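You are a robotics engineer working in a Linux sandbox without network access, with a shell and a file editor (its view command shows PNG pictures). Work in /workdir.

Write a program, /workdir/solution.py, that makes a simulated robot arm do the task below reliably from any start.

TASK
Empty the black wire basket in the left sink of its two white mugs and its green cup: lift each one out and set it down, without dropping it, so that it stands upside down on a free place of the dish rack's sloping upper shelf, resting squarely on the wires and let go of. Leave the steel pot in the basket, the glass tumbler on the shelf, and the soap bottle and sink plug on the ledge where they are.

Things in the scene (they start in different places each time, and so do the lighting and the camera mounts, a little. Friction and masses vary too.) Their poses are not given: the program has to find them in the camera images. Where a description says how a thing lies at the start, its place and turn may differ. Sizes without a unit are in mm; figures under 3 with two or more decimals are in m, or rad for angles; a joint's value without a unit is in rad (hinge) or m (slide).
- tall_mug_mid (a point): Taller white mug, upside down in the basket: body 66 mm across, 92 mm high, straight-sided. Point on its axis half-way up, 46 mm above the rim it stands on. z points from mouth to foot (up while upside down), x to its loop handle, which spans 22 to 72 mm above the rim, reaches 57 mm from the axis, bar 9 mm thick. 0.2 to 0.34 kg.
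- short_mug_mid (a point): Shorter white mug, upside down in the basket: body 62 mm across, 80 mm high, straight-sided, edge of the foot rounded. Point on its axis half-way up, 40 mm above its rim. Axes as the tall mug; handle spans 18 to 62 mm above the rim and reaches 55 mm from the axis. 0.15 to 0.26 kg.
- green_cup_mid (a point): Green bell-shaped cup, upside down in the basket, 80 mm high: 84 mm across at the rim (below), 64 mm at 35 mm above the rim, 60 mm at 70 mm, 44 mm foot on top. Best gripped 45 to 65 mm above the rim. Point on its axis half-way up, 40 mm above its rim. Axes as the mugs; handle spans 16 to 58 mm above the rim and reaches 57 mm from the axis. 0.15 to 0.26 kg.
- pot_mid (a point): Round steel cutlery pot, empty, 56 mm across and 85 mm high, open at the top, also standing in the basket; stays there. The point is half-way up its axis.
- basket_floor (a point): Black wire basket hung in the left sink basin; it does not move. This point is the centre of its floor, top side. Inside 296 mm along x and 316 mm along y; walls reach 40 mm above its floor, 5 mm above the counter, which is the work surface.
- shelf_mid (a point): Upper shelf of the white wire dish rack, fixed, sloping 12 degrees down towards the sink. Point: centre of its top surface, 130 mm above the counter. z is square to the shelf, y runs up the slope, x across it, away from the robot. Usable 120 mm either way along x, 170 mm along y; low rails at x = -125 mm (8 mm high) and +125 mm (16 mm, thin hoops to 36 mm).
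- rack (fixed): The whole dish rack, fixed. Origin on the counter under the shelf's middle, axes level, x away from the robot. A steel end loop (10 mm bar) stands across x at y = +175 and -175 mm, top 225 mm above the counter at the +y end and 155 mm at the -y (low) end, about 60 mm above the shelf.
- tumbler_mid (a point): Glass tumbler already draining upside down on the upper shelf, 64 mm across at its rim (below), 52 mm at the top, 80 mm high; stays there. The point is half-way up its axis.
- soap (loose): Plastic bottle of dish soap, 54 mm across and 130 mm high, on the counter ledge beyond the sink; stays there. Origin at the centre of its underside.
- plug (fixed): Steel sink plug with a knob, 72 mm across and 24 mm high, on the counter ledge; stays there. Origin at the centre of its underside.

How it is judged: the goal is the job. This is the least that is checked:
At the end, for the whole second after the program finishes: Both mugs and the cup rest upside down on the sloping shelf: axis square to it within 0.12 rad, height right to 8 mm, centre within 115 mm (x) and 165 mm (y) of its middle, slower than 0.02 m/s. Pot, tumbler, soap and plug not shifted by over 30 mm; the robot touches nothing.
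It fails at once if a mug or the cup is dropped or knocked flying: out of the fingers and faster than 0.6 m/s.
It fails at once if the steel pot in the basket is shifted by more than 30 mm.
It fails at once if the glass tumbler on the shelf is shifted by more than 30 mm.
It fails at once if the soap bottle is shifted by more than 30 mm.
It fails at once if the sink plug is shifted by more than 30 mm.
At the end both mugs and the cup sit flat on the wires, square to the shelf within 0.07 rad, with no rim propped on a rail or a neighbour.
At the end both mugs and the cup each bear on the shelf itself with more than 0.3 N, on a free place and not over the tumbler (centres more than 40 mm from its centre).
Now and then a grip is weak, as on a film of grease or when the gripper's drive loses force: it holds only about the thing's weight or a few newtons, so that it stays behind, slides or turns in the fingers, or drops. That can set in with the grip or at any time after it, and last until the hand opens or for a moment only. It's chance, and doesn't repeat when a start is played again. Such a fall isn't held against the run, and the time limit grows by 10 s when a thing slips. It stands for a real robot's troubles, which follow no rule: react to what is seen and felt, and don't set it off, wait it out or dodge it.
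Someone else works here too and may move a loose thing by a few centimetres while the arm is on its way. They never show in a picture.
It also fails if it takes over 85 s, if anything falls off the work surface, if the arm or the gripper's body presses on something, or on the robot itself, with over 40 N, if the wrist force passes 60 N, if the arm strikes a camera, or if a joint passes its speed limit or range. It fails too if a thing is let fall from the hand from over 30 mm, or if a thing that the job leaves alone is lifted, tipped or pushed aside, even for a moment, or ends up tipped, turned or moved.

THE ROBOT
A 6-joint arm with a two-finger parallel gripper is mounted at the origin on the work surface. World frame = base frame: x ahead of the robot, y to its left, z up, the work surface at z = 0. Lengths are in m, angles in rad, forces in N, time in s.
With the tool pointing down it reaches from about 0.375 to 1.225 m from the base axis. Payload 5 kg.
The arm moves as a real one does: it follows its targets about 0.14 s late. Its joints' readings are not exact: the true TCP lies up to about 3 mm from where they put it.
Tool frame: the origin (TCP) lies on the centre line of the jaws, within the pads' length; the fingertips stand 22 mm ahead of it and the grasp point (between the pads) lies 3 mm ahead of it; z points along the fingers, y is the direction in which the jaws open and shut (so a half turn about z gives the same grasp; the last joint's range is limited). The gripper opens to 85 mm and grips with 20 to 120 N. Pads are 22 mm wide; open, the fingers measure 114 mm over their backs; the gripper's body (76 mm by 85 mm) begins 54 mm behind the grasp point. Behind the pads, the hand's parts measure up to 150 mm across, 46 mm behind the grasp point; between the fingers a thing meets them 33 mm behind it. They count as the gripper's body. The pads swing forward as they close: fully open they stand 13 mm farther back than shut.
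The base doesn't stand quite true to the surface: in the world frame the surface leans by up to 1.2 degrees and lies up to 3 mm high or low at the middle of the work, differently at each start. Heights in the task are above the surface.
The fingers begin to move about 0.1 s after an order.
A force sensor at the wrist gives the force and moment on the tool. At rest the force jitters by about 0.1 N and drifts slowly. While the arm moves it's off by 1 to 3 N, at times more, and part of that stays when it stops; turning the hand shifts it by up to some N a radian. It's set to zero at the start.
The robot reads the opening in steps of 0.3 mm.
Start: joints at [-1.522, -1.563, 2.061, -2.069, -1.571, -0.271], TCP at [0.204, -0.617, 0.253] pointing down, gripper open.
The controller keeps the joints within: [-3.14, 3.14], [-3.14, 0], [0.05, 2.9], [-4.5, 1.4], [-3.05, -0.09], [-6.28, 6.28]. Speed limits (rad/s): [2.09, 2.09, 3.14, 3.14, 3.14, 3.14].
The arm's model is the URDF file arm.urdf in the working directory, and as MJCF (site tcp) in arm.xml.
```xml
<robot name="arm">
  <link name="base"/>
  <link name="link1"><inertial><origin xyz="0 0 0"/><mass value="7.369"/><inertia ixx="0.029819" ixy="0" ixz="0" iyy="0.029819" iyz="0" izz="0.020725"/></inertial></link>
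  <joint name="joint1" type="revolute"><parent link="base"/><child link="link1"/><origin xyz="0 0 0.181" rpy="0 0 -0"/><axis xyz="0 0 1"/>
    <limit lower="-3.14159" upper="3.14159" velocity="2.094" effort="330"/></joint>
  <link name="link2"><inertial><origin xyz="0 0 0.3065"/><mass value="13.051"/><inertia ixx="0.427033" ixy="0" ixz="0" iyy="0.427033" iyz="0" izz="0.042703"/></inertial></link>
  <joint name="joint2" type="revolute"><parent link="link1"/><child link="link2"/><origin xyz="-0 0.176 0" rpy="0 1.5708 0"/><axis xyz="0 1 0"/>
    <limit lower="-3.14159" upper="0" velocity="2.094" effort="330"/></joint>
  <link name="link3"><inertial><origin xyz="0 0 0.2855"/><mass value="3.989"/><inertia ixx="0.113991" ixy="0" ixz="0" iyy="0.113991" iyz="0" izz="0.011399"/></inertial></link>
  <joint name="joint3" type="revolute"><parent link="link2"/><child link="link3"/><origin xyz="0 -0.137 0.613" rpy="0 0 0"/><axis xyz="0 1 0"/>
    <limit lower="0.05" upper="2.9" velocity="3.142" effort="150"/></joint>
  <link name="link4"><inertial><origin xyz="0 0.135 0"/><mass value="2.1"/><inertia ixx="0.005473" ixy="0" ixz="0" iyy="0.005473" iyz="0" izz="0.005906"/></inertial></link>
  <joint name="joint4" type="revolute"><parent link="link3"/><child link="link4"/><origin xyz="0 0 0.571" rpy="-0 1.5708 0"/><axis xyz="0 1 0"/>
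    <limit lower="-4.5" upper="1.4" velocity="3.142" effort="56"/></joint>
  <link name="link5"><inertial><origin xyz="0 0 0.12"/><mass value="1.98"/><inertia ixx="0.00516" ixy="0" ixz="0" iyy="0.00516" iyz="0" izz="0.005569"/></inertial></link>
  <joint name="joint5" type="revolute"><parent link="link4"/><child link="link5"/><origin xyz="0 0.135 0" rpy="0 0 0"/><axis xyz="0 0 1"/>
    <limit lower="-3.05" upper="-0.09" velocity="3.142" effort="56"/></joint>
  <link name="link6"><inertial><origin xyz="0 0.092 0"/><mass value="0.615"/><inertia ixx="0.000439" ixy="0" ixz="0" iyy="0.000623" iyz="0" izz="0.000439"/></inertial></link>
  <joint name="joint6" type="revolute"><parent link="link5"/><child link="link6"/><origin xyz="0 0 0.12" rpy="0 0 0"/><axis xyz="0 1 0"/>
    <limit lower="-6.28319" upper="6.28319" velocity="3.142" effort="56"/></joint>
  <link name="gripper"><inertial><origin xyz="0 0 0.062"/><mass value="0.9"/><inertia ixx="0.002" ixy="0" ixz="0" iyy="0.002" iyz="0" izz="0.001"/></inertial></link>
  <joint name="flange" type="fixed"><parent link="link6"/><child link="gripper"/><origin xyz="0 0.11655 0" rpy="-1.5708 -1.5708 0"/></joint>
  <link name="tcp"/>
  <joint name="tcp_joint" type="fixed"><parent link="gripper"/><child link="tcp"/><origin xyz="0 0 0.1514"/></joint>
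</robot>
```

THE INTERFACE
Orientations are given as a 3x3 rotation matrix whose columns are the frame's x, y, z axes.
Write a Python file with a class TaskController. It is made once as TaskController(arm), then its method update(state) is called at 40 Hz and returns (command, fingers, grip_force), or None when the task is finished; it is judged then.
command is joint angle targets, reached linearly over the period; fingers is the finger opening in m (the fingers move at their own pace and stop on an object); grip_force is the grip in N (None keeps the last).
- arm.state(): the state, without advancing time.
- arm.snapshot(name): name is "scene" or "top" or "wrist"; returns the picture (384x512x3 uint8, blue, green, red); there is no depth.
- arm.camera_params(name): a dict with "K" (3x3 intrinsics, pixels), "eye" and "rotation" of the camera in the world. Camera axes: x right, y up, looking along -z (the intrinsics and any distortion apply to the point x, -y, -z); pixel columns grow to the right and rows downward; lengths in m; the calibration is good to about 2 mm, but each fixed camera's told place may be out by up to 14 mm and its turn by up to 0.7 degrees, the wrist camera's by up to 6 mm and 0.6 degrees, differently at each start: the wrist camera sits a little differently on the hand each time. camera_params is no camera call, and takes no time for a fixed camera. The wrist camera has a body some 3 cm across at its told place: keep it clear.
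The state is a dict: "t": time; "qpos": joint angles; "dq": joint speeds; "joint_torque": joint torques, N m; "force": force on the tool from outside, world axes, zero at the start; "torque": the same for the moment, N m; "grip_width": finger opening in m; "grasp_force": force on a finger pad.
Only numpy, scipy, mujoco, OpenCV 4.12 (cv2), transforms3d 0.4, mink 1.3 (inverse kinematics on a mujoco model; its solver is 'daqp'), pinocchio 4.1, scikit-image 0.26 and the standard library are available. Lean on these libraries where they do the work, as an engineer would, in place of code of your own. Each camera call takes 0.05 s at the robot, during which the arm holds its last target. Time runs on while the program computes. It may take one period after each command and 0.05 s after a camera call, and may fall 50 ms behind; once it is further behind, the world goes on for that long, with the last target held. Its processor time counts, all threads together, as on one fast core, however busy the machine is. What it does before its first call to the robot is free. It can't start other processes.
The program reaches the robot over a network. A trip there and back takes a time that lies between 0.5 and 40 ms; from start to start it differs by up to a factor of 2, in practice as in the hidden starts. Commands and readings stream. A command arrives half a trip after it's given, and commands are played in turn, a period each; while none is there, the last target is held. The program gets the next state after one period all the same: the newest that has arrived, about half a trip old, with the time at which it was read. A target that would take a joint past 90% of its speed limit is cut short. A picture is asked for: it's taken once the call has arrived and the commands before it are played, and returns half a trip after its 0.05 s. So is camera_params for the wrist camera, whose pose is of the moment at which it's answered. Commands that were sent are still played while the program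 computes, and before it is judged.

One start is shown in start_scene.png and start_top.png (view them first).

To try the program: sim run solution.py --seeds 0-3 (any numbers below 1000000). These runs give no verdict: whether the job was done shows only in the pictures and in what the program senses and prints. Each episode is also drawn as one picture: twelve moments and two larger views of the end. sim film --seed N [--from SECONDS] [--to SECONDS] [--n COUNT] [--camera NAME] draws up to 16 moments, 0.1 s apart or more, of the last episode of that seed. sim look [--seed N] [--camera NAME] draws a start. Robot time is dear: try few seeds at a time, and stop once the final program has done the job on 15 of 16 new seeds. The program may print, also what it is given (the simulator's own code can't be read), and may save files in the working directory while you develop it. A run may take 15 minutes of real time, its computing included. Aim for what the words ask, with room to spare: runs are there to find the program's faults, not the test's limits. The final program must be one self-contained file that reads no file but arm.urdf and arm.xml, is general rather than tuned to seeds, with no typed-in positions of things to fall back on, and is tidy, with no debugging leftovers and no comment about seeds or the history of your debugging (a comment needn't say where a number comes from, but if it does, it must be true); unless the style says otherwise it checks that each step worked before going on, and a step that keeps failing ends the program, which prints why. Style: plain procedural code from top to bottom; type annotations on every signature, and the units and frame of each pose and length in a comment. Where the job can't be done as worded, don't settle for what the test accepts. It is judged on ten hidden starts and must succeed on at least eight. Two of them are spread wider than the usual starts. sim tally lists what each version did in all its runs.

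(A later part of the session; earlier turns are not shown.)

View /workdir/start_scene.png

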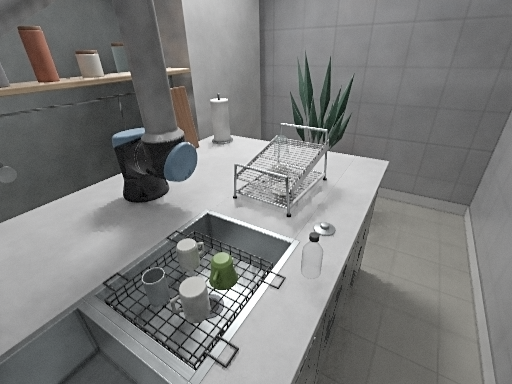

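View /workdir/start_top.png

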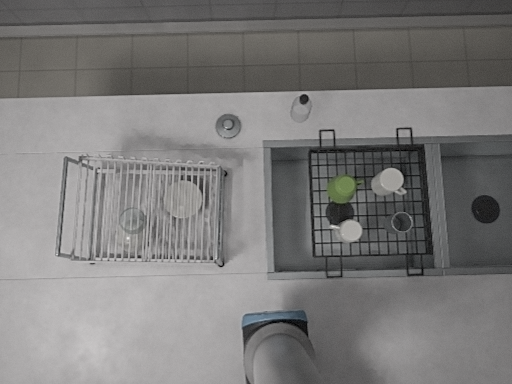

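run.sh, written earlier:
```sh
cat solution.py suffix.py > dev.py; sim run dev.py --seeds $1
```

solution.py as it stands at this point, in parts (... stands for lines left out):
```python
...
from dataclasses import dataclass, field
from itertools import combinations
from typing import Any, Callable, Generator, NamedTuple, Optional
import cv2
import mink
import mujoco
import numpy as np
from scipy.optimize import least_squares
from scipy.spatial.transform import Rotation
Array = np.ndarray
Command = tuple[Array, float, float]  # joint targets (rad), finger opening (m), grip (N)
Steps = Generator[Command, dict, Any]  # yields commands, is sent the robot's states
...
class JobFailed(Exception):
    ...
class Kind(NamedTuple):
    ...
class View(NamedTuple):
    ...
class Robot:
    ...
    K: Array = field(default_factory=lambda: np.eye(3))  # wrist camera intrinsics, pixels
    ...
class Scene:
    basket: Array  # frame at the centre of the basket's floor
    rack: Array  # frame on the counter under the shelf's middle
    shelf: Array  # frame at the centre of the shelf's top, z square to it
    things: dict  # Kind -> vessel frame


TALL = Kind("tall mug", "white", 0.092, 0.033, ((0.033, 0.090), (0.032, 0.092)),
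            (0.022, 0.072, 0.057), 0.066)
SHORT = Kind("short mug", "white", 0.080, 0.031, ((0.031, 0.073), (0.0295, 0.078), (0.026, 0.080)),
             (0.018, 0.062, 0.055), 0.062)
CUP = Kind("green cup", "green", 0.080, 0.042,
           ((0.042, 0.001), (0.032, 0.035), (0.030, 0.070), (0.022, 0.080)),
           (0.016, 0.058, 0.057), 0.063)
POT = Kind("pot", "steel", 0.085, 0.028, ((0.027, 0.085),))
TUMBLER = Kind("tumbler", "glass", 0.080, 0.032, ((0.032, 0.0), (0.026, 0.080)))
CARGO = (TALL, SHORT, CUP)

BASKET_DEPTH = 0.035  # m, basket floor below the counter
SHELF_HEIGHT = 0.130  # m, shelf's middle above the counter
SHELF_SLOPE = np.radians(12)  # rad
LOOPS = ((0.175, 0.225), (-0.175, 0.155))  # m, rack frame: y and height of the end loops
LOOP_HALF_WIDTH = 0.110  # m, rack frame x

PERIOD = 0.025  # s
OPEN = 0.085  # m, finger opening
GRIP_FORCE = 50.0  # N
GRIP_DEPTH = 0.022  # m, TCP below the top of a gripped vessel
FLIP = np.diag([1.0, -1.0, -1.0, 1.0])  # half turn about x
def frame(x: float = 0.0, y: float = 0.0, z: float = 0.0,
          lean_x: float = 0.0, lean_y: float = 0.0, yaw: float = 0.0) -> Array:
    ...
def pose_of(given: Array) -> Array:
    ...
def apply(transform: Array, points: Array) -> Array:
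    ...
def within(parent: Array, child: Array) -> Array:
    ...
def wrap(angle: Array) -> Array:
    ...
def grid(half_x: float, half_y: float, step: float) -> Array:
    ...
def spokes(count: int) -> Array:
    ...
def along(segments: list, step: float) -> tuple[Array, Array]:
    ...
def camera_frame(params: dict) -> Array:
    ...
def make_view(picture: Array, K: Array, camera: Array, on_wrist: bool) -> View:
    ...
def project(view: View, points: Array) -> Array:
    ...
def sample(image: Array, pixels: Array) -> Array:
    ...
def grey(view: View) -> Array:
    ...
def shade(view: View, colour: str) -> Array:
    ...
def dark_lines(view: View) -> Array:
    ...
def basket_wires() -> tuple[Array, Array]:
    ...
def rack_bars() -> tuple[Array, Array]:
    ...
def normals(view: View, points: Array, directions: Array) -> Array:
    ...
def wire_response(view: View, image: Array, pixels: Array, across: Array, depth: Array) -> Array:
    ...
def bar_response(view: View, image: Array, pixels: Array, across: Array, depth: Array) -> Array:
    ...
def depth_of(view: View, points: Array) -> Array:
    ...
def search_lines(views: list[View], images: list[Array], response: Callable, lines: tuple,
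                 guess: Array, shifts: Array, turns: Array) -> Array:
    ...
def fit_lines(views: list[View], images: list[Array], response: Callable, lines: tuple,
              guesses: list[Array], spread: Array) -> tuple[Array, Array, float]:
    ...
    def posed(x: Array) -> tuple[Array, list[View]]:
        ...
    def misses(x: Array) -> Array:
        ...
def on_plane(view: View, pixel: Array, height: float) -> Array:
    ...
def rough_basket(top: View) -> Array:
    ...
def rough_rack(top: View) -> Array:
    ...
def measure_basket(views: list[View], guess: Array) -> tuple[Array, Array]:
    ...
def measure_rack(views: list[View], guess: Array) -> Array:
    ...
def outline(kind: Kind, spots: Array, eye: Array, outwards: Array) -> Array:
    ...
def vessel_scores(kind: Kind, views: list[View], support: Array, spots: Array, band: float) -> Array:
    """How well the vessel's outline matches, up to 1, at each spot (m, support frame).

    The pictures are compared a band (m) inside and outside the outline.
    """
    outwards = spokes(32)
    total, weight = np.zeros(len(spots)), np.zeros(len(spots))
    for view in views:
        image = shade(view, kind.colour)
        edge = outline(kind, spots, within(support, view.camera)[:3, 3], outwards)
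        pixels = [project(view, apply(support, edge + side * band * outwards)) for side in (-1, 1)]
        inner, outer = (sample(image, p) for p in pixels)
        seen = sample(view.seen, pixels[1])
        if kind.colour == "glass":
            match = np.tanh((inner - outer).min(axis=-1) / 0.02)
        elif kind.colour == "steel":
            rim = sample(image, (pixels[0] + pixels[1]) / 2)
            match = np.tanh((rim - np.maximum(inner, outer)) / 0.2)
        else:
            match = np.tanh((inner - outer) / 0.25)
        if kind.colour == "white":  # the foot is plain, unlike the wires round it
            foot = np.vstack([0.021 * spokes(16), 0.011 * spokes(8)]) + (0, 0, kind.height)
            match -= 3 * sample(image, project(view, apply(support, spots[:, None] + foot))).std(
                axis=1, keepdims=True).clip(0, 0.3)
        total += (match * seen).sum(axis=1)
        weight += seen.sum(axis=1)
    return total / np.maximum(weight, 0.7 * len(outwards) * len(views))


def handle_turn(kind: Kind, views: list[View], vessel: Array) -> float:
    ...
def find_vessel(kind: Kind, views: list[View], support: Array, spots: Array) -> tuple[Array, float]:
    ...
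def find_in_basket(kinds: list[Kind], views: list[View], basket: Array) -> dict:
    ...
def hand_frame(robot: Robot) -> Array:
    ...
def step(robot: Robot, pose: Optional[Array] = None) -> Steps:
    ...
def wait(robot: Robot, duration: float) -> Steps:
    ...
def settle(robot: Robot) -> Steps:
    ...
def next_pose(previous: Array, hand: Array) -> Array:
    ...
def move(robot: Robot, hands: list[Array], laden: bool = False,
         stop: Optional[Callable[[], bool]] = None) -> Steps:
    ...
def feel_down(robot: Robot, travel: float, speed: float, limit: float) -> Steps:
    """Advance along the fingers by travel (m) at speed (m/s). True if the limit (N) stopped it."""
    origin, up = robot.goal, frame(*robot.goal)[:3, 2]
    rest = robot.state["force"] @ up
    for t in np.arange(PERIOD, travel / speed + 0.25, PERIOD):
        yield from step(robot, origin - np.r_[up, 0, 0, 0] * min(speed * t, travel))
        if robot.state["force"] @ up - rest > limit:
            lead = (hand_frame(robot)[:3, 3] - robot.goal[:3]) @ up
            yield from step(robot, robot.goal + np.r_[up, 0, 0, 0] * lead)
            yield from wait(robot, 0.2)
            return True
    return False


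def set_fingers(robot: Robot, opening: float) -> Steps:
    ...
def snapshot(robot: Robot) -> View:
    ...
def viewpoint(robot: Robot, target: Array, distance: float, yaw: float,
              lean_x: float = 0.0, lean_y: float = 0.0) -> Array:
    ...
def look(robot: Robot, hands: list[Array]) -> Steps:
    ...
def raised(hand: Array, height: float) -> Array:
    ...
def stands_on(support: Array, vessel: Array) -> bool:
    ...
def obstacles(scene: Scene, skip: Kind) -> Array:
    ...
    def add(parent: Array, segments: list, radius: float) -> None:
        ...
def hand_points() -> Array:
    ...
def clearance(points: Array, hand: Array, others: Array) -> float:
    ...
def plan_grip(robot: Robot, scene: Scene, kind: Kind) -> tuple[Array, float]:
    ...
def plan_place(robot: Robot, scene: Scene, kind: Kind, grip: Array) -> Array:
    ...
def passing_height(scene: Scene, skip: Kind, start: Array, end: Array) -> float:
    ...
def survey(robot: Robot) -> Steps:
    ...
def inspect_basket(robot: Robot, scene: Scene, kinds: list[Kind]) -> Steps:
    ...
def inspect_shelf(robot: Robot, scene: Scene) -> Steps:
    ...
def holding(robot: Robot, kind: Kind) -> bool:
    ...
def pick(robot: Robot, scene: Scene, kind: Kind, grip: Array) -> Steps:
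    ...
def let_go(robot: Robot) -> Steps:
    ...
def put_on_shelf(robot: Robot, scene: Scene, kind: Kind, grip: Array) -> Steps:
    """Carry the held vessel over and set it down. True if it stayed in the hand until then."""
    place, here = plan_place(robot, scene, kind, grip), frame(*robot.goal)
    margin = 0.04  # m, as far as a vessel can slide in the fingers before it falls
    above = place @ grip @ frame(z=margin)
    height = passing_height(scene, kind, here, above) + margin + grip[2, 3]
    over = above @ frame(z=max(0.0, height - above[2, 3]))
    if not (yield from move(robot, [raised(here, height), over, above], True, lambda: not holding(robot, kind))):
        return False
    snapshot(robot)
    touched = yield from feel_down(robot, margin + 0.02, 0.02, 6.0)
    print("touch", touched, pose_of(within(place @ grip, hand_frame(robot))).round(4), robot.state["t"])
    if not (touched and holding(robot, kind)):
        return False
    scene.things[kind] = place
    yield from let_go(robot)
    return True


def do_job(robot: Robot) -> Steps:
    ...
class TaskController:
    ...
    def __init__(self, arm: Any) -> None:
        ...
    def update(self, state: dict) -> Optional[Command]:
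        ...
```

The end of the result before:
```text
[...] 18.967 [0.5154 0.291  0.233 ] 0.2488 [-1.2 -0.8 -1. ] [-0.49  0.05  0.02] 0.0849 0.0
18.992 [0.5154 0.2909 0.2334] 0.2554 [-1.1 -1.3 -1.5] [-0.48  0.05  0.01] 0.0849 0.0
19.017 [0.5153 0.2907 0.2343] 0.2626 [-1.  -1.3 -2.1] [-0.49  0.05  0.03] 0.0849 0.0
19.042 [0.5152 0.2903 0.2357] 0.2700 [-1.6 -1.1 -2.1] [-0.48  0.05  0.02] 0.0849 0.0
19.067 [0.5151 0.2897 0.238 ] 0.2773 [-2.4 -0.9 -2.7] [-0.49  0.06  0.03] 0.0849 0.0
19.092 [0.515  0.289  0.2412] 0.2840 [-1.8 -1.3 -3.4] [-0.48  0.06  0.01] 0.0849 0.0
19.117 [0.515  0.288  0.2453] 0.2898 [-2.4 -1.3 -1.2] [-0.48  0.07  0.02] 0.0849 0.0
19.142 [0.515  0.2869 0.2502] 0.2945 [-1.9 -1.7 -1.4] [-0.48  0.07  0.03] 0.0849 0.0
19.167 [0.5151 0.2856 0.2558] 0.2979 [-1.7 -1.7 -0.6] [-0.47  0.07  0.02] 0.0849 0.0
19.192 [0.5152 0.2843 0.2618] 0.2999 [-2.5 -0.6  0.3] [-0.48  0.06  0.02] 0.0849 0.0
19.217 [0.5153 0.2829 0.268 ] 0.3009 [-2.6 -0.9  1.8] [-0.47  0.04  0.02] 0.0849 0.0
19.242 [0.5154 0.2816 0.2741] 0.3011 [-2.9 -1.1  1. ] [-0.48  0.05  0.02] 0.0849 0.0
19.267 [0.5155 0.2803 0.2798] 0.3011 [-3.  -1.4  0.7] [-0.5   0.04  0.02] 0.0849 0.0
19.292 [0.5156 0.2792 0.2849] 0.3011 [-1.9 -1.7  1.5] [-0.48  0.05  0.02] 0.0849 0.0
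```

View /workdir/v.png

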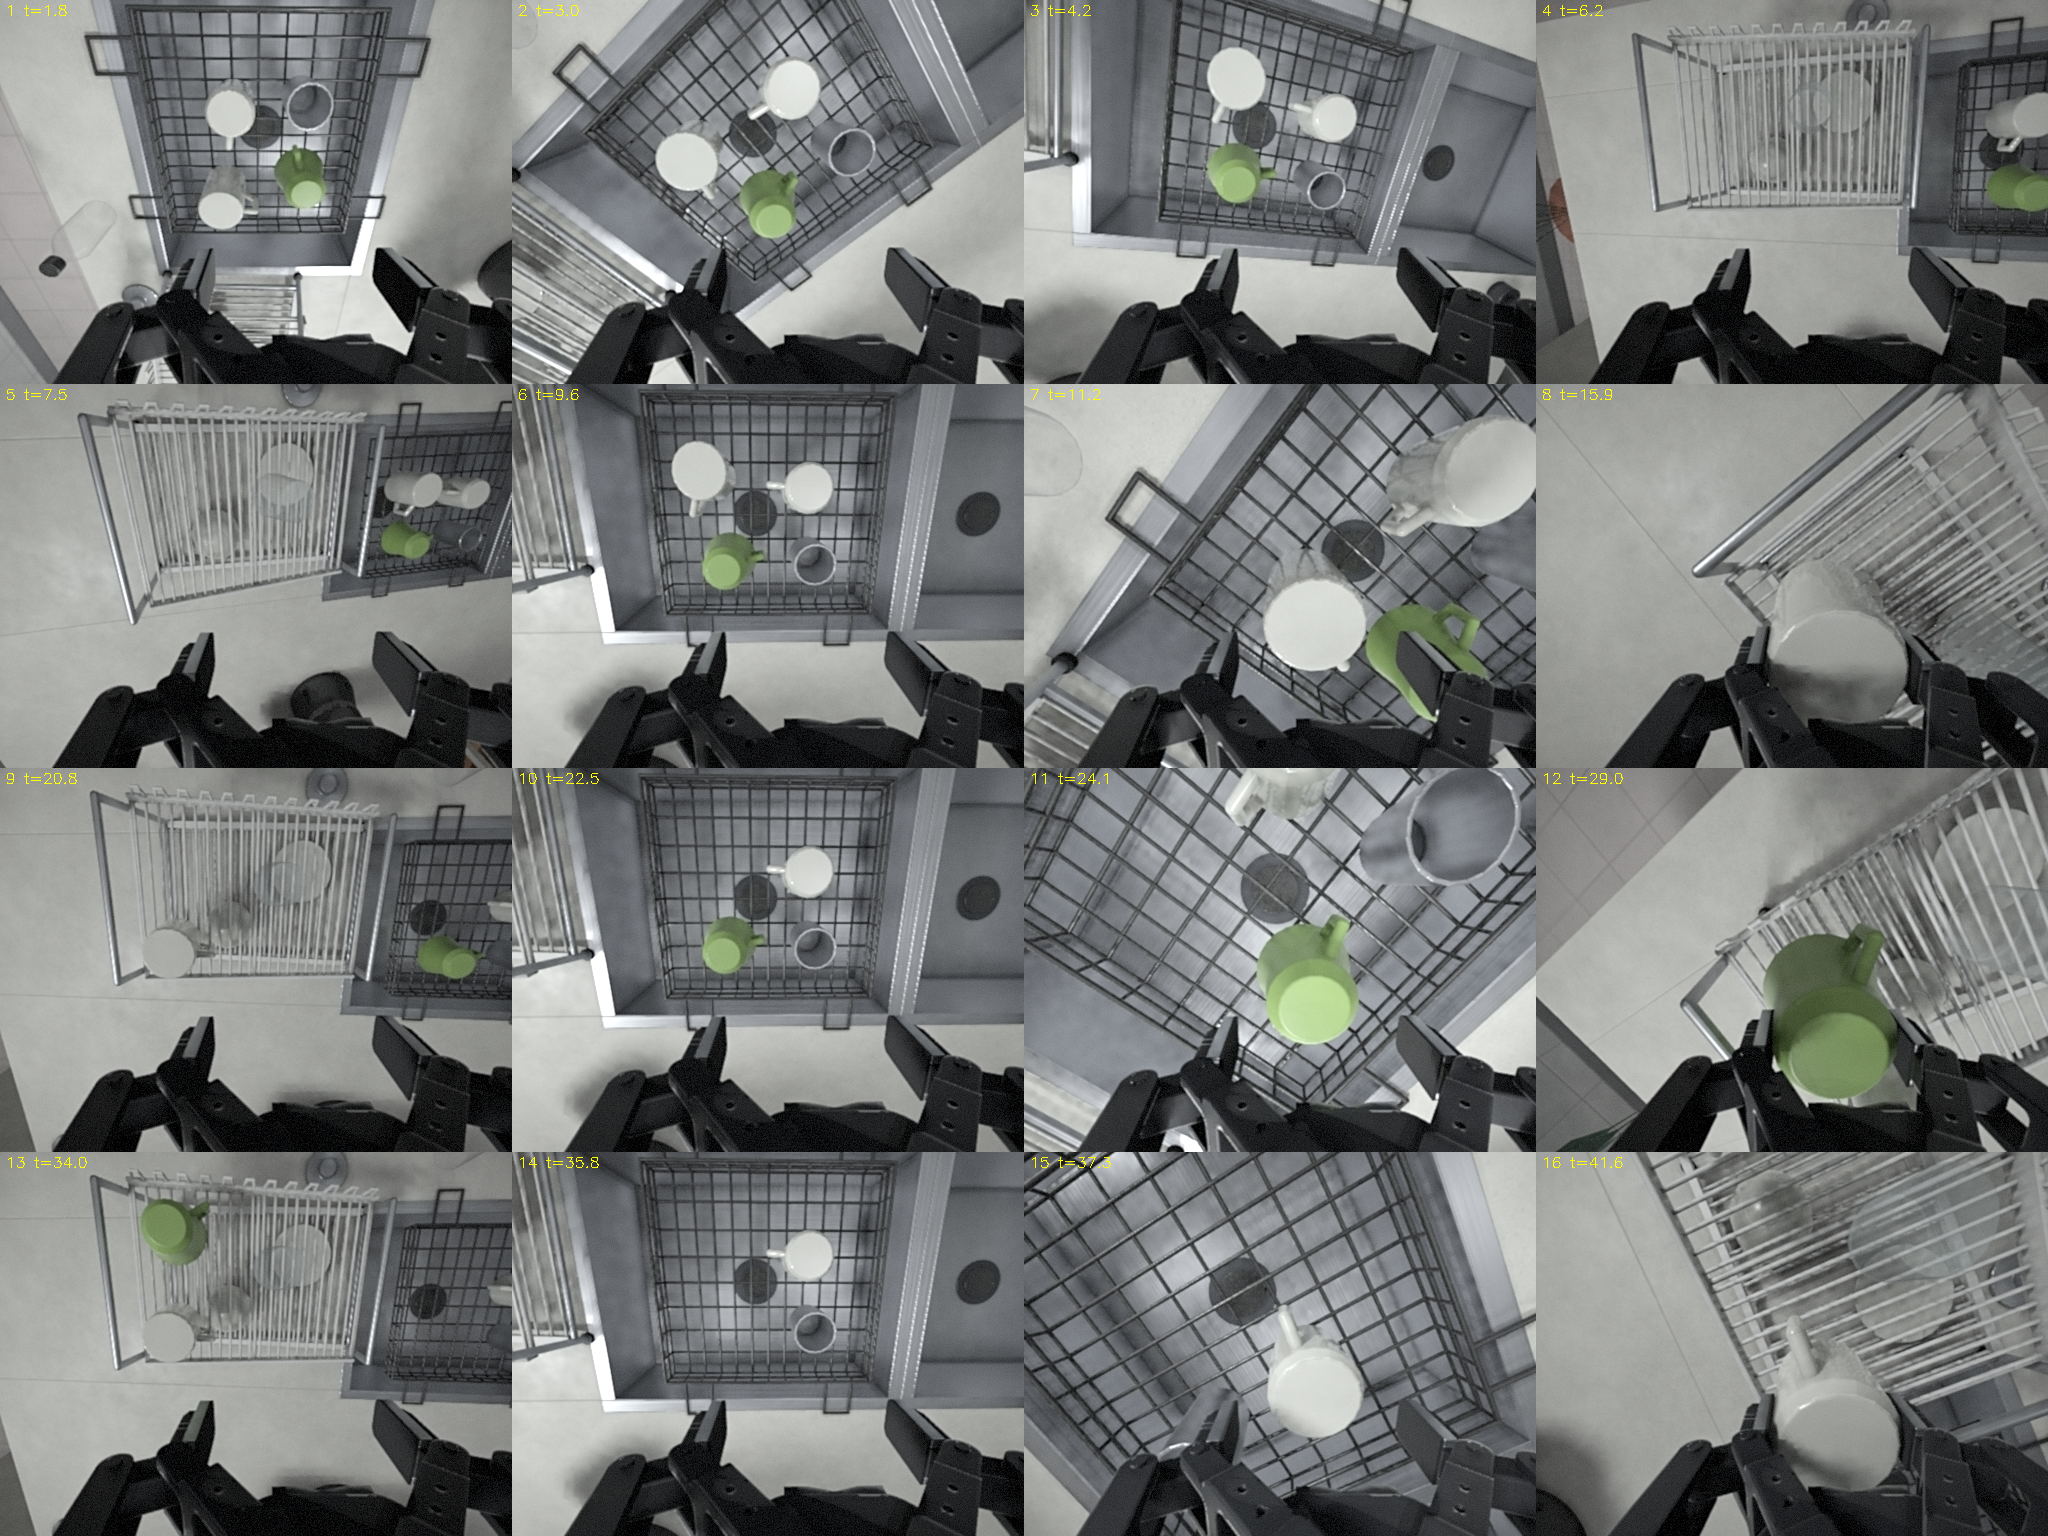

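```bash
cd /workdir; python - <<'E'
s=open('solution.py').read()
s=s.replace('''            lead = (hand_frame(robot)[:3, 3] - robot.goal[:3]) @ up
            yield from step(robot, robot.goal + np.r_[up, 0, 0, 0] * lead)
            yield from wait(robot, 0.2)
''','''            touch = robot.goal + np.r_[up, 0, 0, 0] * ((hand_frame(robot)[:3, 3] - robot.goal[:3]) @ up)
            for brake in (0.1, 0.05, 0.0):  # s of travel: a brief pull back stops the lagging arm sooner
                yield from step(robot, touch + np.r_[up, 0, 0, 0] * speed * brake)
            yield from wait(robot, 0.15)
''').replace("margin + 0.02, 0.02, 6.0","margin + 0.02, 0.016, 5.0")
s=s.replace('''        else:
            match = np.tanh((inner - outer) / 0.25)
        if kind.colour == "white":  # the foot is plain, unlike the wires round it
            foot = np.vstack([0.021 * spokes(16), 0.011 * spokes(8)]) + (0, 0, kind.height)
            match -= 3 * sample(image, project(view, apply(support, spots[:, None] + foot))).std(
                axis=1, keepdims=True).clip(0, 0.3)
''','''        elif kind.colour == "green":
            match = np.tanh((inner - outer) / 0.25)
        else:  # a white foot is plain, and on white wires its edge may be faint and of either sign
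            slope = cv2.merge([cv2.Sobel(grey(view), cv2.CV_32F, *order) / 8 for order in ((1, 0), (0, 1))])
            slope = cv2.GaussianBlur(slope, (0, 0), 250 * band)
            across = pixels[1] - pixels[0]
            across /= np.linalg.norm(across, axis=-1, keepdims=True) + 1e-9
            at_edge = sample(slope, (pixels[0] + pixels[1]) / 2)
            square, whole = (at_edge * across).sum(axis=-1) ** 2, (at_edge ** 2).sum(axis=-1)
            foot = np.vstack([0.021 * spokes(13), 0.011 * spokes(7)]) + (0, 0, kind.height)
            rough = sample(cv2.magnitude(*cv2.split(slope)), project(view, apply(support, spots[:, None] + foot)))
            match = (0.7 * (2 * square - whole) / (whole + 0.005 ** 2) + 0.3 * np.tanh((inner - outer) / 0.25)
                     - 0.6 * np.tanh(rough.clip(0.004) / 0.012 - 1 / 3).mean(axis=1, keepdims=True))
''')
open('solution.py','w').write(s)
E
cat > t2.py <<'E'
import pickle,sys
from solution import *
np.set_printoptions(suppress=True,precision=4,linewidth=170)
for f in sys.argv[1:]:
    L=pickle.load(open(f,'rb'));b,r,sh,th,m=L['scene']
    for i,v in enumerate(L['views']):
        if i<4: continue
        V=make_view(*v[:4])
        if V.camera[2,3]<.3 or .3<V.camera[2,3]<.48 and V.camera[1,3]>0.05: continue
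        sup,sp=(sh,grid(.096,.144,.004)) if V.camera[1,3]>0.05 else (b,grid(.124,.132,.004))
        out=[]
        for k in (TALL,SHORT):
            T,s=find_vessel(k,[V],sup,sp);out.append(f"{within(sup,T)[:2,3]} {s:.2f}")
        print(i,'shelf' if sup is sh else 'basket',*out)
E
python t2.py d/r_*
```

```text
4 shelf [0.0503 0.136 ] 0.11 [-0.0651  0.1473] 0.15
5 shelf [ 0.0562 -0.003 ] -0.02 [-0.0716  0.1309] -0.03
6 basket [0.0537 0.0823] 0.83 [0.0549 0.0862] 0.87
9 shelf [-0.0644  0.1159] 0.39 [-0.0653  0.1193] 0.70
10 basket [ 0.0373 -0.0487] 0.38 [ 0.035 -0.05 ] 0.82
13 shelf [-0.0652  0.1158] 0.41 [-0.0652  0.1197] 0.70
14 basket [ 0.0289 -0.0484] 0.28 [ 0.0355 -0.0493] 0.75
17 shelf [-0.0644  0.1161] 0.38 [-0.0654  0.1198] 0.69
4 shelf [ 0.0255 -0.0677] 0.04 [-0.0659  0.1473] 0.14
5 shelf [ 0.0616 -0.01  ] 0.17 [ 0.0801 -0.1167] 0.08
6 basket [-0.0788 -0.0818] 0.90 [-0.0838 -0.0855] 0.85
9 shelf [0.0589 0.1413] 0.10 [ 0.042  -0.0475] -0.01
10 basket [-0.079  -0.0818] 0.91 [-0.0837 -0.0856] 0.85
13 shelf [-0.0666  0.0354] 0.24 [-0.0695  0.032 ] 0.47
14 basket [-0.0793 -0.0823] 0.88 [-0.0839 -0.0857] 0.85
17 shelf [0.0613 0.0304] 0.77 [0.0645 0.029 ] 0.80
```

```bash
cd /workdir; cat > t3.py <<'E'
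import pickle,sys
from solution import *
def crop(V,k,f,rings):
    c=project(V,apply(f,np.array([0,0,k.height-.015])));d=depth_of(V,apply(f,np.array([0,0,k.height])));h=268*.055/d
    S=450/(2*h);M=np.array([[S,0,225-S*c[0]],[0,S,225-S*c[1]]])
    im=np.exp(V.log)-10;im=cv2.warpAffine(im,M,(450,450),flags=cv2.INTER_CUBIC);lo,hi=np.percentile(im,(1,99.5));im=np.clip((im-lo)/(hi-lo)*255,0,255).astype(np.uint8)
    for (r,z),col in zip(rings,((0,0,255),(255,0,0),(0,160,0),(255,0,255))):
        for u in project(V,apply(f,r*spokes(24)+(0,0,z))): cv2.circle(im,tuple(np.round(M@[*u,1]).astype(int)),1,col,-1)
    return im
L=pickle.load(open('d/r_214681948.pkl','rb'));b,r,sh,th,m=L['scene']
V=[make_view(*v[:4]) for v in L['views']]
T=th['tall mug'];S=th['short mug']
r1=[crop(V[i],TALL,T,TALL.rings) for i in (2,6,7)]+[crop(V[9],TALL,sh@frame(-.063,.115),TALL.rings)]
r2=[crop(V[i],SHORT,S,SHORT.rings) for i in (2,6,15)]+[crop(V[17],SHORT,sh@frame(-.063,-.095),SHORT.rings)]
r3=[crop(V[i],CUP,th['green cup'],CUP.rings) for i in (2,6,11)]+[crop(V[17],CUP,sh@frame(.063,.115),CUP.rings)]
cv2.imwrite('v.png',np.vstack([np.hstack(r) for r in (r1,r2,r3)]))
E
python t3.py
```

View /workdir/v.png

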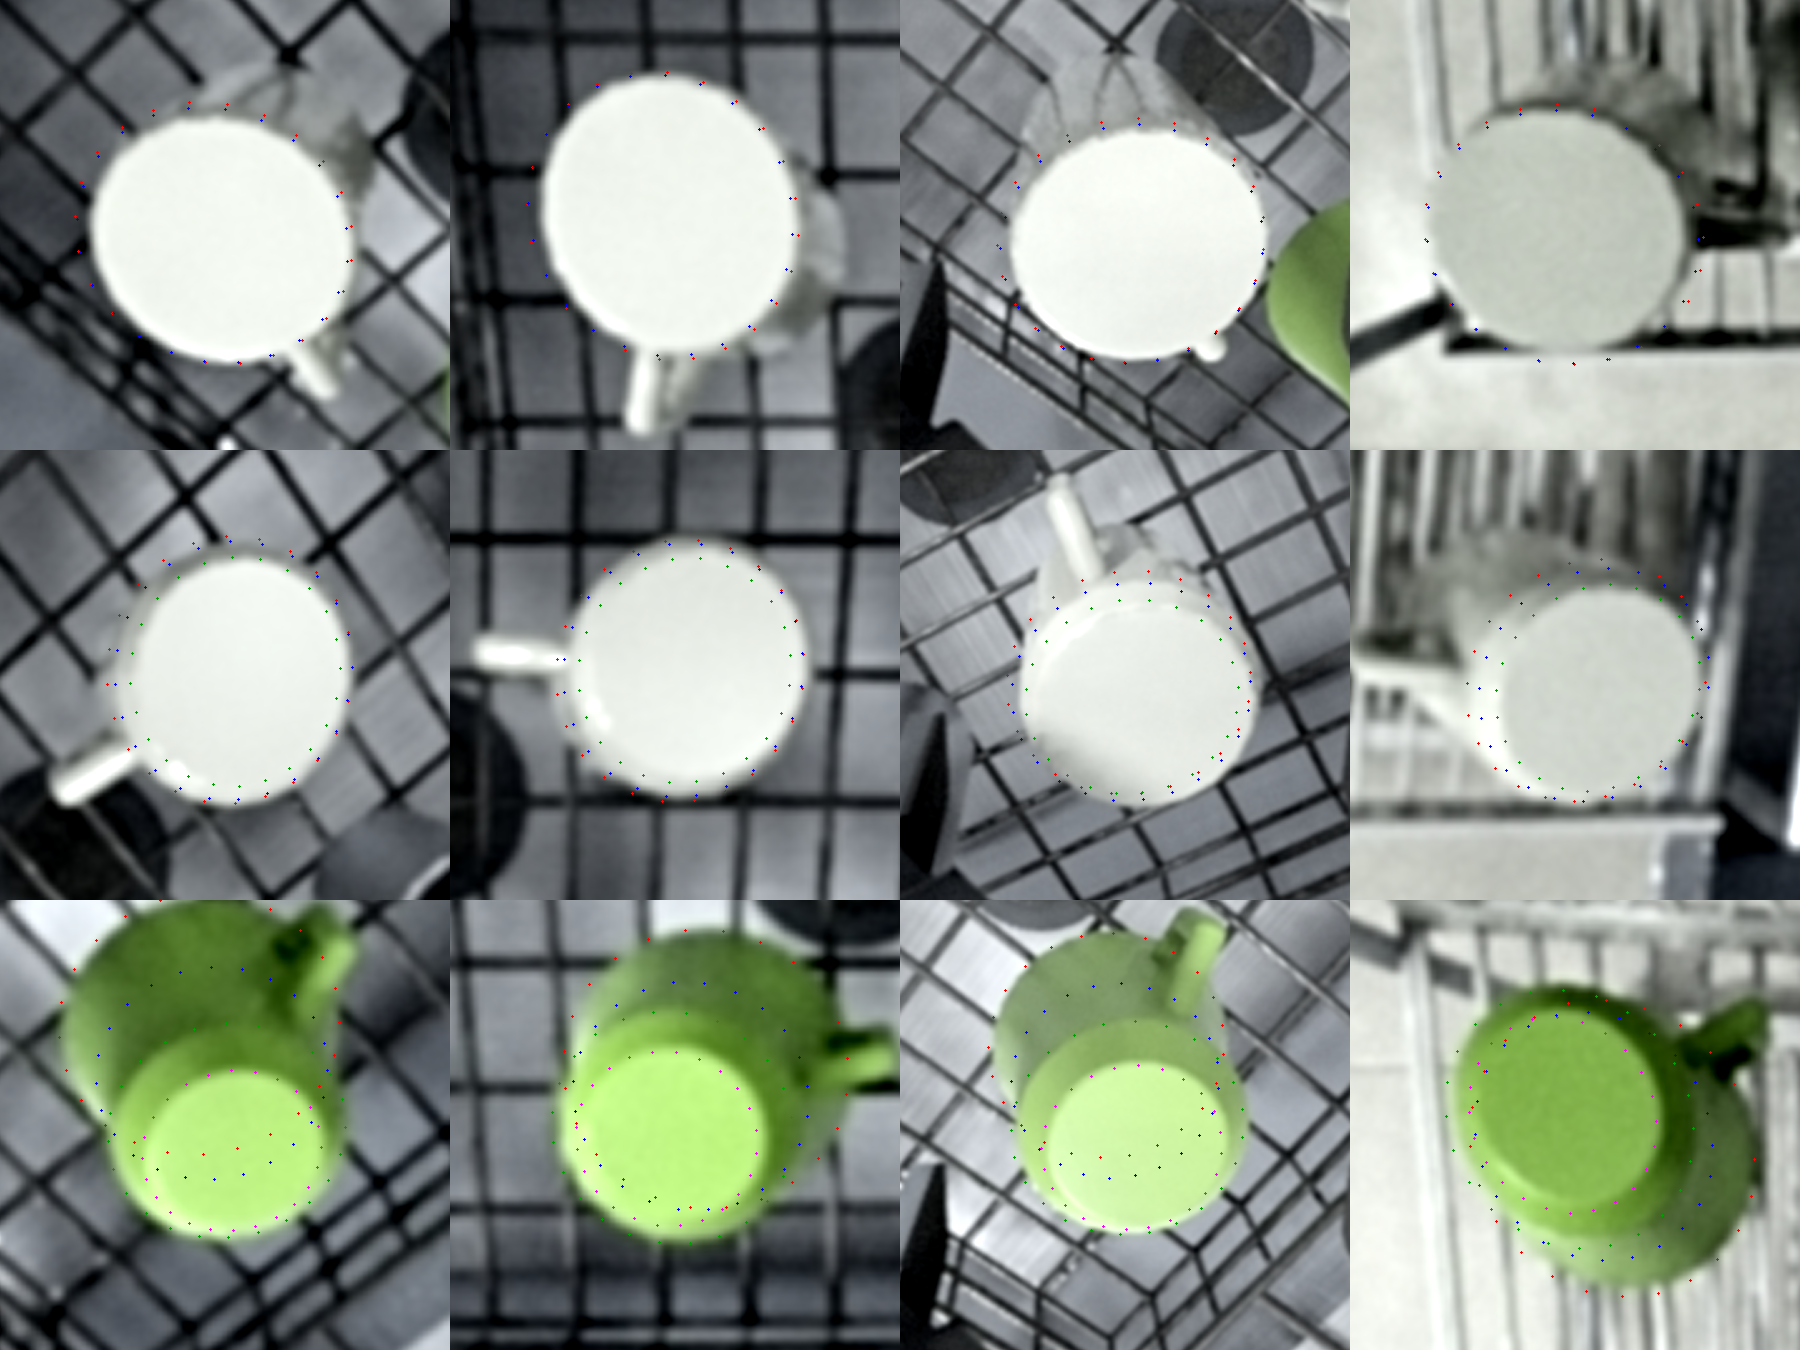

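```bash
cd /workdir; cat > t4.py <<'E'
import pickle,sys,glob
from solution import *
import solution
np.set_printoptions(suppress=True,precision=2,linewidth=170)
D=[]
for f in glob.glob('d/r_*'):
    L=pickle.load(open(f,'rb'));b,r,sh,th,m=L['scene']
    V=[make_view(*v[:4]) for v in L['views']]
    _,c=measure_basket(V[1:4],b)
    D.append((L,[v._replace(camera=v.camera@c) for v in V[1:4]],V[4:6]))
for k,hs in ((TALL,(.088,.09,.092,.094)),(SHORT,(.072,.074,.076,.078,.08))):
    for h in hs:
        print(k.name,h,np.array([np.mean([vessel_scores(k._replace(rings=((r,h),)),V,L['scene'][3][k.name],grid(.004,.004,.0005),.002).max() for L,V,_ in D]) for r in np.arange(.027,.0335,.0005)]))
for L,_,V in D:
    r=L['scene'][1]
    for j in (0,1):
      y0,h0=LOOPS[j]
      def sc(seg):
        P,T=along(seg,.004);P=apply(r,P);T=T@r[:3,:3].T
        return sum(bar_response(v,grey(v),project(v,P[None]),normals(v,P,T),depth_of(v,P)).mean() for v in V)
      a=np.arange(-.008,.0081,.001)
      print('top',max((sc([[(-.1,y0+dy,h0+dz),(.1,y0+dy,h0+dz)]]),round(y0+dy,4),round(h0+dz,4)) for dy in a for dz in a))
      for s in (-1,1): print(' post',max((sc([[(s*.11+dx,y0+dy,.02),(s*.11+dx,y0+dy,h0)]]),round(s*.11+dx,4),round(y0+dy,4)) for dy in a for dx in a))
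E
python t4.py
```

```text
basket [ 0.52 -0.17 -0.03  0.    0.02 -0.  ] [ 0.   -0.   -0.    0.    0.01 -0.  ] 0.6296296296296297
basket [ 0.53 -0.24 -0.03  0.02 -0.   -0.  ] [-0.   -0.   -0.    0.    0.01  0.  ] 0.6570528125298444
tall mug 0.088 [0.46 0.5  0.54 0.58 0.67 0.75 0.83 0.88 0.9  0.91 0.91 0.87 0.81 0.73]
tall mug 0.09 [0.47 0.52 0.56 0.61 0.71 0.81 0.88 0.91 0.92 0.93 0.92 0.89 0.82 0.72]
tall mug 0.092 [0.48 0.52 0.57 0.65 0.77 0.86 0.9  0.92 0.93 0.93 0.91 0.88 0.82 0.7 ]
tall mug 0.094 [0.49 0.53 0.59 0.69 0.78 0.86 0.9  0.92 0.92 0.92 0.9  0.87 0.78 0.66]
short mug 0.072 [0.69 0.74 0.79 0.82 0.84 0.84 0.83 0.82 0.79 0.76 0.7  0.62 0.54 0.47]
short mug 0.074 [0.73 0.79 0.83 0.84 0.85 0.85 0.84 0.82 0.78 0.74 0.67 0.58 0.49 0.43]
short mug 0.076 [0.78 0.82 0.85 0.86 0.86 0.85 0.83 0.8  0.76 0.69 0.61 0.54 0.45 0.4 ]
short mug 0.078 [0.81 0.84 0.86 0.86 0.86 0.84 0.81 0.77 0.71 0.65 0.59 0.52 0.42 0.36]
short mug 0.08 [0.82 0.85 0.86 0.86 0.85 0.82 0.78 0.73 0.66 0.61 0.55 0.46 0.4  0.33]
top (np.float32(0.55165726), np.float64(0.175), np.float64(0.226))
 post (np.float32(0.2720425), np.float64(-0.11), np.float64(0.168))
 post (np.float32(0.18816182), np.float64(0.111), np.float64(0.172))
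top (np.float32(0.3975772), np.float64(-0.176), np.float64(0.153))
 post (np.float32(0.24531949), np.float64(-0.116), np.float64(-0.178))
 post (np.float32(0.18550006), np.float64(0.114), np.float64(-0.176))
top (np.float32(0.43004328), np.float64(0.175), np.float64(0.225))
 post (np.float32(0.2486817), np.float64(-0.11), np.float64(0.172))
 post (np.float32(0.19738391), np.float64(0.118), np.float64(0.17))
top (np.float32(0.5218853), np.float64(-0.176), np.float64(0.151))
 post (np.float32(0.28893507), np.float64(-0.115), np.float64(-0.177))
 post (np.float32(0.18907659), np.float64(0.108), np.float64(-0.168))
```

```bash
cd /workdir; python - <<'E'
s=open('solution.py').read()
s=s.replace("((0.033, 0.090), (0.032, 0.092))","((0.031, 0.092),)").replace("((0.031, 0.073), (0.0295, 0.078), (0.026, 0.080))","((0.0287, 0.078),)").replace("LOOP_HALF_WIDTH = 0.110","LOOP_HALF_WIDTH = 0.113")
open('solution.py','w').write(s)
E
python t2.py d/r_*; sh run.sh 2-7 > log.txt; grep -vE '^    (tall|short|pot|green)' log.txt
```

```text
4 shelf [-0.058   0.1404] 0.12 [0.0566 0.1459] 0.15
5 shelf [ 0.0555 -0.0065] -0.07 [ 0.0808 -0.0135] -0.07
6 basket [0.0536 0.0817] 0.95 [ 0.0354 -0.05  ] 0.93
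9 shelf [-0.0632  0.1156] 0.60 [-0.0644  0.1187] 0.55
10 basket [ 0.0365 -0.05  ] 0.57 [ 0.0353 -0.0497] 0.92
13 shelf [-0.063   0.1159] 0.58 [-0.065   0.1185] 0.55
14 basket [ 0.0328 -0.0455] 0.45 [ 0.0355 -0.0497] 0.89
17 shelf [-0.0623  0.1156] 0.57 [-0.0641 -0.092 ] 0.68
4 shelf [0.0533 0.1427] 0.15 [0.06  0.148] 0.22
5 shelf [ 0.0615 -0.0012] 0.11 [ 0.0803 -0.1164] 0.23
6 basket [-0.0784 -0.0812] 0.95 [0.0694 0.0895] 0.86
9 shelf [0.0553 0.1436] 0.07 [-0.0017  0.1214] 0.07
10 basket [-0.0785 -0.0814] 0.95 [0.0692 0.0888] 0.86
13 shelf [-0.065  0.032] 0.38 [-0.0645  0.0312] 0.66
14 basket [-0.0782 -0.0817] 0.93 [-0.0843 -0.0834] 0.52
17 shelf [0.0621 0.03  ] 0.91 [-0.0643  0.0312] 0.69
seed 2: ran (50.3 s, 1.19 s of it while the program computed)
  peaks (forces smoothed over 0.04 s; joint_speed as a share of its limit): {'wrist_N': 26.16, 'joint_speed': 0.72}
  printed:
    basket [ 0.5116 -0.2399 -0.0365  0.0194 -0.0045 -0.0086] [-0.0017 -0.0026 -0.0056 -0.0027 -0.0017 -0.0043] 0.6827794561933535
    rack [ 0.5663  0.2515  0.007   0.02   -0.0057  0.089 ] [-0.001  -0.0004 -0.0013  0.0005 -0.0012 -0.001 ] 0.41911764705882354
    tumbler [-0.0348  0.0738 -0.    ] 0.6
    grip tall mug 0.026000000000000013 9.9667
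    hover tall mug [ 0.001  -0.0003  0.    ] 0.91 11.8
    place tall mug [0.063 0.01  0.   ] 0.024
    touch True [ 0.0001 -0.0001  0.     -0.0003 -0.0002 -0.    ] 19.3083
    shelf tall mug [ 0.002 -0.001  0.    -0.    -0.    -0.576] 0.69
    shelf tumbler [-0.001 -0.    -0.     0.     0.    -0.   ] 0.63
    grip green cup 0.025111665888353413 23.625
    hover green cup [0.0012 0.0013 0.    ] 0.87 25.0833
    place green cup [-0.063 -0.095  0.   ] 0.018
    touch True [ 0.0001  0.0002  0.0001  0.0004 -0.0003  0.    ] 32.9083
    shelf tall mug [ 0.002 -0.001 -0.    -0.    -0.    -3.089] 0.7
    shelf green cup [ 0.001  0.001 -0.     0.    -0.    -0.052] 0.76
    shelf tumbler [-0.001 -0.     0.     0.     0.    -0.   ] 0.64
    grip short mug 0.02805249898592666 37.5417
    hover short mug [-0.002   0.0003  0.    ] 0.46 39.025
    place short mug [ 0.042 -0.095  0.   ] 0.014
    touch True [ 0.0002  0.0001  0.0003  0.0003 -0.0006  0.0001] 46.3
    shelf tall mug [ 0.002 -0.001 -0.    -0.    -0.    -3.089] 0.67
    shelf short mug [ 0.004  0.    -0.     0.    -0.     0.052] 0.71
    shelf green cup [ 0.001  0.001 -0.     0.    -0.    -0.262] 0.76
    shelf tumbler [-0.001 -0.    -0.     0.     0.    -0.   ] 0.64
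    both mugs and the cup stand on the shelf
    /workdir/d/r_214898173.pkl
seed 3: ran (53.75 s, 1.16 s of it while the program computed)
  peaks (forces smoothed over 0.04 s; joint_speed as a share of its limit): {'wrist_N': 30.98, 'joint_speed': 0.77}
  printed:
    basket [ 0.5051 -0.2471 -0.035   0.0145 -0.0194 -0.0057] [-0.0009  0.0018 -0.0029 -0.001   0.005  -0.0004] 0.6673448626653102
    rack [ 0.3909  0.3317  0.0026  0.0116 -0.0196  0.0142] [-0.0019  0.0003 -0.0036 -0.0029 -0.0002 -0.0007] 0.5
    tumbler [-0.0135 -0.0872  0.    ] 0.8
    grip short mug 0.026246393209011322 10.4083
    hover short mug [-0.0002  0.0012  0.    ] 0.67 12.1917
    place short mug [0.063 0.115 0.   ] 0.014
    touch True [ 0.0002  0.     -0.0012  0.0001 -0.0004 -0.0001] 20.8333
    shelf short mug [-0.002 -0.002  0.    -0.    -0.    -0.157] 0.58
    shelf tumbler [-0. -0.  0.  0.  0.  0.] 0.85
    grip tall mug 0.02336707524525731 25.4167
    hover tall mug [0.0003 0.0012 0.    ] 0.66 26.9917
    place tall mug [-0.063  0.073  0.   ] 0.025
    touch True [ 0.      0.     -0.0002  0.0001 -0.0001 -0.    ] 35.0333
    shelf tall mug [-0.002 -0.001  0.    -0.    -0.     2.409] 0.78
    shelf short mug [-0.001 -0.001  0.    -0.    -0.     0.733] 0.6
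    shelf tumbler [-0. -0.  0.  0.  0.  0.] 0.86
    grip green cup 0.020374248390343005 39.7667
    hover green cup [0.002  0.0017 0.    ] 0.9 41.1583
    place green cup [0.063 0.01  0.   ] 0.014
    touch True [ 0.0002 -0.0001 -0.0014 -0.0003 -0.0004  0.0001] 49.725
    shelf tall mug [-0.001 -0.001  0.    -0.    -0.     2.409] 0.8
    shelf short mug [-0.001 -0.001  0.    -0.    -0.     0.733] 0.6
    shelf green cup [ 0.002  0.    -0.    -0.    -0.    -0.035] 0.67
    shelf tumbler [-0.  0.  0.  0.  0.  0.] 0.91
    both mugs and the cup stand on the shelf
    /workdir/d/r_214901443.pkl
seed 4: ran (51.31 s, 1.09 s of it while the program computed)
  peaks (forces smoothed over 0.04 s; joint_speed as a share of its limit): {'wrist_N': 22.93, 'joint_speed': 0.71}
  printed:
    basket [ 0.5395 -0.2165 -0.033  -0.0003  0.0101 -0.0009] [-0.0028  0.002  -0.003   0.0018  0.005   0.0013] 0.6301229508196722
    rack [ 0.6189  0.3359  0.003   0.002   0.0107 -0.0009] [ 0.0001 -0.0005  0.002   0.0023  0.0006 -0.0009] 0.5092936802973977
    tumbler [0.003 0.026 0.   ] 0.87
    grip green cup 0.024583307497668627 10.15
    hover green cup [0.0007 0.0018 0.    ] 0.79 11.6833
    place green cup [-0.063  0.115  0.   ] 0.016
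    touch True [ 0.0002  0.0001 -0.0022  0.0003 -0.0004  0.    ] 19.875
    shelf green cup [ 0.001 -0.001 -0.    -0.     0.    -0.052] 0.61
    shelf tumbler [-0.001 -0.001  0.     0.    -0.     0.   ] 0.87
    grip tall mug 0.02418200971505844 24.4333
    hover tall mug [0.0022 0.0003 0.    ] 0.75 26.1167
    place tall mug [-0.063 -0.095  0.   ] 0.021
    touch True [ 0.0001 -0.0002 -0.0019 -0.0005 -0.0002  0.0001] 33.3833
    shelf tall mug [ 0.002  0.004 -0.    -0.     0.    -0.   ] 0.59
    shelf green cup [ 0.001 -0.001 -0.    -0.     0.    -0.052] 0.61
    shelf tumbler [-0.001 -0.001  0.     0.    -0.     0.   ] 0.86
    grip short mug 0.028816508633010423 38.0667
    hover short mug [0.0012 0.0005 0.    ] 0.79 39.3833
    place short mug [ 0.063 -0.095  0.   ] 0.013
    touch True [ 0.0001 -0.0001 -0.0021 -0.0002 -0.0002 -0.    ] 47.225
    shelf tall mug [ 0.002  0.004 -0.    -0.     0.    -0.   ] 0.59
    shelf short mug [ 0.001 -0.002 -0.    -0.    -0.     0.017] 0.71
    shelf green cup [ 0.001 -0.001 -0.    -0.     0.    -0.052] 0.61
    shelf tumbler [-0.001 -0.001 -0.     0.    -0.     0.   ] 0.86
    both mugs and the cup stand on the shelf
    /workdir/d/r_214905903.pkl
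seed 5: ran (9.48 s, 0.78 s of it while the program computed)
  peaks (forces smoothed over 0.04 s; joint_speed as a share of its limit): {'wrist_N': 2.23, 'joint_speed': 0.6}
  printed:
    basket [ 0.5334 -0.1837 -0.0394  0.0187 -0.0021 -0.0088] [-0.0035  0.0055 -0.003  -0.0014  0.0017 -0.001 ] 0.653998214513455
    rack [ 0.4011  0.3432  0.0085  0.0212 -0.0013  0.0768] [-0.0014  0.0003  0.0033  0.0026  0.0006  0.0017] 0.5206275421266705
    tumbler [ 0.0252 -0.1009  0.    ] 0.19
    giving up: the tumbler cannot be seen on the shelf
    /workdir/d/r_214825853.pkl
seed 6: ran (60.47 s, 1.19 s of it while the program computed)
  peaks (forces smoothed over 0.04 s; joint_speed as a share of its limit): {'wrist_N': 40.03, 'joint_speed': 0.73}
  printed:
    basket [ 0.5221 -0.2352 -0.0285  0.0075  0.0107 -0.0036] [-0.0028  0.0015 -0.0008  0.0016  0.0048  0.0007] 0.6936061381074169
    rack [0.4218 0.3186 0.0115 0.0068 0.0116 0.0082] [-0.0004  0.0014 -0.0002 -0.0007  0.0009 -0.0069] 0.4852941176470588
    tumbler [ 0.0088 -0.0411  0.    ] 0.78
    grip tall mug 0.031047010179682904 10.3167
    hover tall mug [-0.0005 -0.0011  0.    ] 0.94 11.7333
    place tall mug [-0.021  0.115  0.   ] 0.023
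    the tall mug slipped from the fingers 14.2583
    grip tall mug 0.031047010179682904 17.0333
    hover tall mug [-0.0014 -0.0004  0.    ] 0.94 18.4
    place tall mug [-0.021  0.115  0.   ] 0.023
    touch True [ 0.0001  0.0002 -0.0005  0.0006 -0.0002  0.    ] 26.5
    shelf tall mug [-0.    -0.001 -0.    -0.    -0.    -2.478] 0.8
    shelf tumbler [-0.     0.001  0.    -0.    -0.    -0.   ] 0.82
    grip green cup 0.034748755038648646 31.1417
    hover green cup [ 0.0016 -0.0002  0.    ] 0.83 32.9167
    place green cup [0.063 0.073 0.   ] 0.005
    touch True [ 0.0001  0.0002 -0.0005  0.0005 -0.0004  0.    ] 41.025
    shelf tall mug [-0.    -0.001 -0.    -0.    -0.    -2.426] 0.78
    shelf green cup [0.001 0.001 0.    0.    0.    0.052] 0.7
    shelf tumbler [-0.  0.  0. -0. -0. -0.] 0.81
    grip short mug 0.021253468299791387 45.7833
    hover short mug [0.0005 0.0005 0.    ] 0.74 47.1833
    place short mug [-0.063  0.031  0.   ] 0.012
    touch True [-0.0001  0.0001 -0.0011  0.0004  0.0001  0.    ] 55.7917
    shelf tall mug [-0.    -0.001 -0.    -0.    -0.    -2.426] 0.8
    shelf short mug [-0.003  0.     0.    -0.    -0.     0.087] 0.69
    shelf green cup [0.    0.001 0.    0.    0.    0.052] 0.7
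    shelf tumbler [-0.  0.  0. -0. -0. -0.] 0.8
    both mugs and the cup stand on the shelf
    /workdir/d/r_214971595.pkl
seed 7: ran (50.8 s, 1.17 s of it while the program computed)
  peaks (forces smoothed over 0.04 s; joint_speed as a share of its limit): {'wrist_N': 28.92, 'joint_speed': 0.72}
  printed:
    basket [ 0.5257 -0.1735 -0.0351  0.0201 -0.0076  0.0016] [ 0.0002  0.0015 -0.0023  0.0038  0.002  -0.0008] 0.6325155713740943
    rack [ 0.5139  0.2405  0.0103  0.0176 -0.0079  0.0046] [-0.0019 -0.0016  0.0022 -0.0025 -0.0002 -0.0104] 0.46691176470588236
    tumbler [-0.0001 -0.0552 -0.    ] 0.67
    grip short mug 0.02809839874114835 9.7583
    hover short mug [-0.0009 -0.0002  0.    ] 0.82 11.2083
    place short mug [0.021 0.115 0.   ] 0.019
    touch True [ 0.0001 -0.0001 -0.0029 -0.0003 -0.0002 -0.    ] 19.0
    shelf short mug [-0.001 -0.001 -0.     0.    -0.    -0.785] 0.69
    shelf tumbler [ 0.     0.001 -0.     0.     0.     0.   ] 0.77
    grip green cup 0.020460074788341366 23.1083
    hover green cup [-0.002 -0.001  0.   ] 0.88 24.525
    place green cup [-0.063  0.052  0.   ] 0.017
    touch True [ 0.0002  0.     -0.0035  0.0001 -0.0005  0.    ] 32.7167
    shelf short mug [-0.    -0.     0.     0.    -0.    -0.785] 0.67
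    shelf green cup [-0.001 -0.    -0.     0.     0.     0.017] 0.68
    shelf tumbler [0.    0.001 0.    0.    0.    0.   ] 0.78
    grip tall mug 0.016000000000000004 36.7
    hover tall mug [0.0003 0.0005 0.    ] 0.9 38.075
    place tall mug [0.063 0.031 0.   ] 0.015
    touch True [-0.0001 -0.0002 -0.0027 -0.0005  0.0002  0.0001] 46.1167
    shelf tall mug [-0.001 -0.001  0.    -0.     0.     0.384] 0.74
    shelf short mug [-0.002 -0.    -0.     0.    -0.    -0.785] 0.68
    shelf green cup [-0.001 -0.    -0.     0.     0.     0.017] 0.68
    shelf tumbler [ 0.     0.001 -0.     0.     0.     0.   ] 0.8
    both mugs and the cup stand on the shelf
    /workdir/d/r_214992361.pkl
seed 2 drawn, picture: /workdir/pics/film_13_2.png
seed 3 drawn, picture: /workdir/pics/film_13_3.png
seed 4 drawn, picture: /workdir/pics/film_13_4.png
seed 5 drawn, picture: /workdir/pics/film_13_5.png
seed 6 drawn, picture: /workdir/pics/film_13_6.png
seed 7 drawn, picture: /workdir/pics/film_13_7.png
6 run
```

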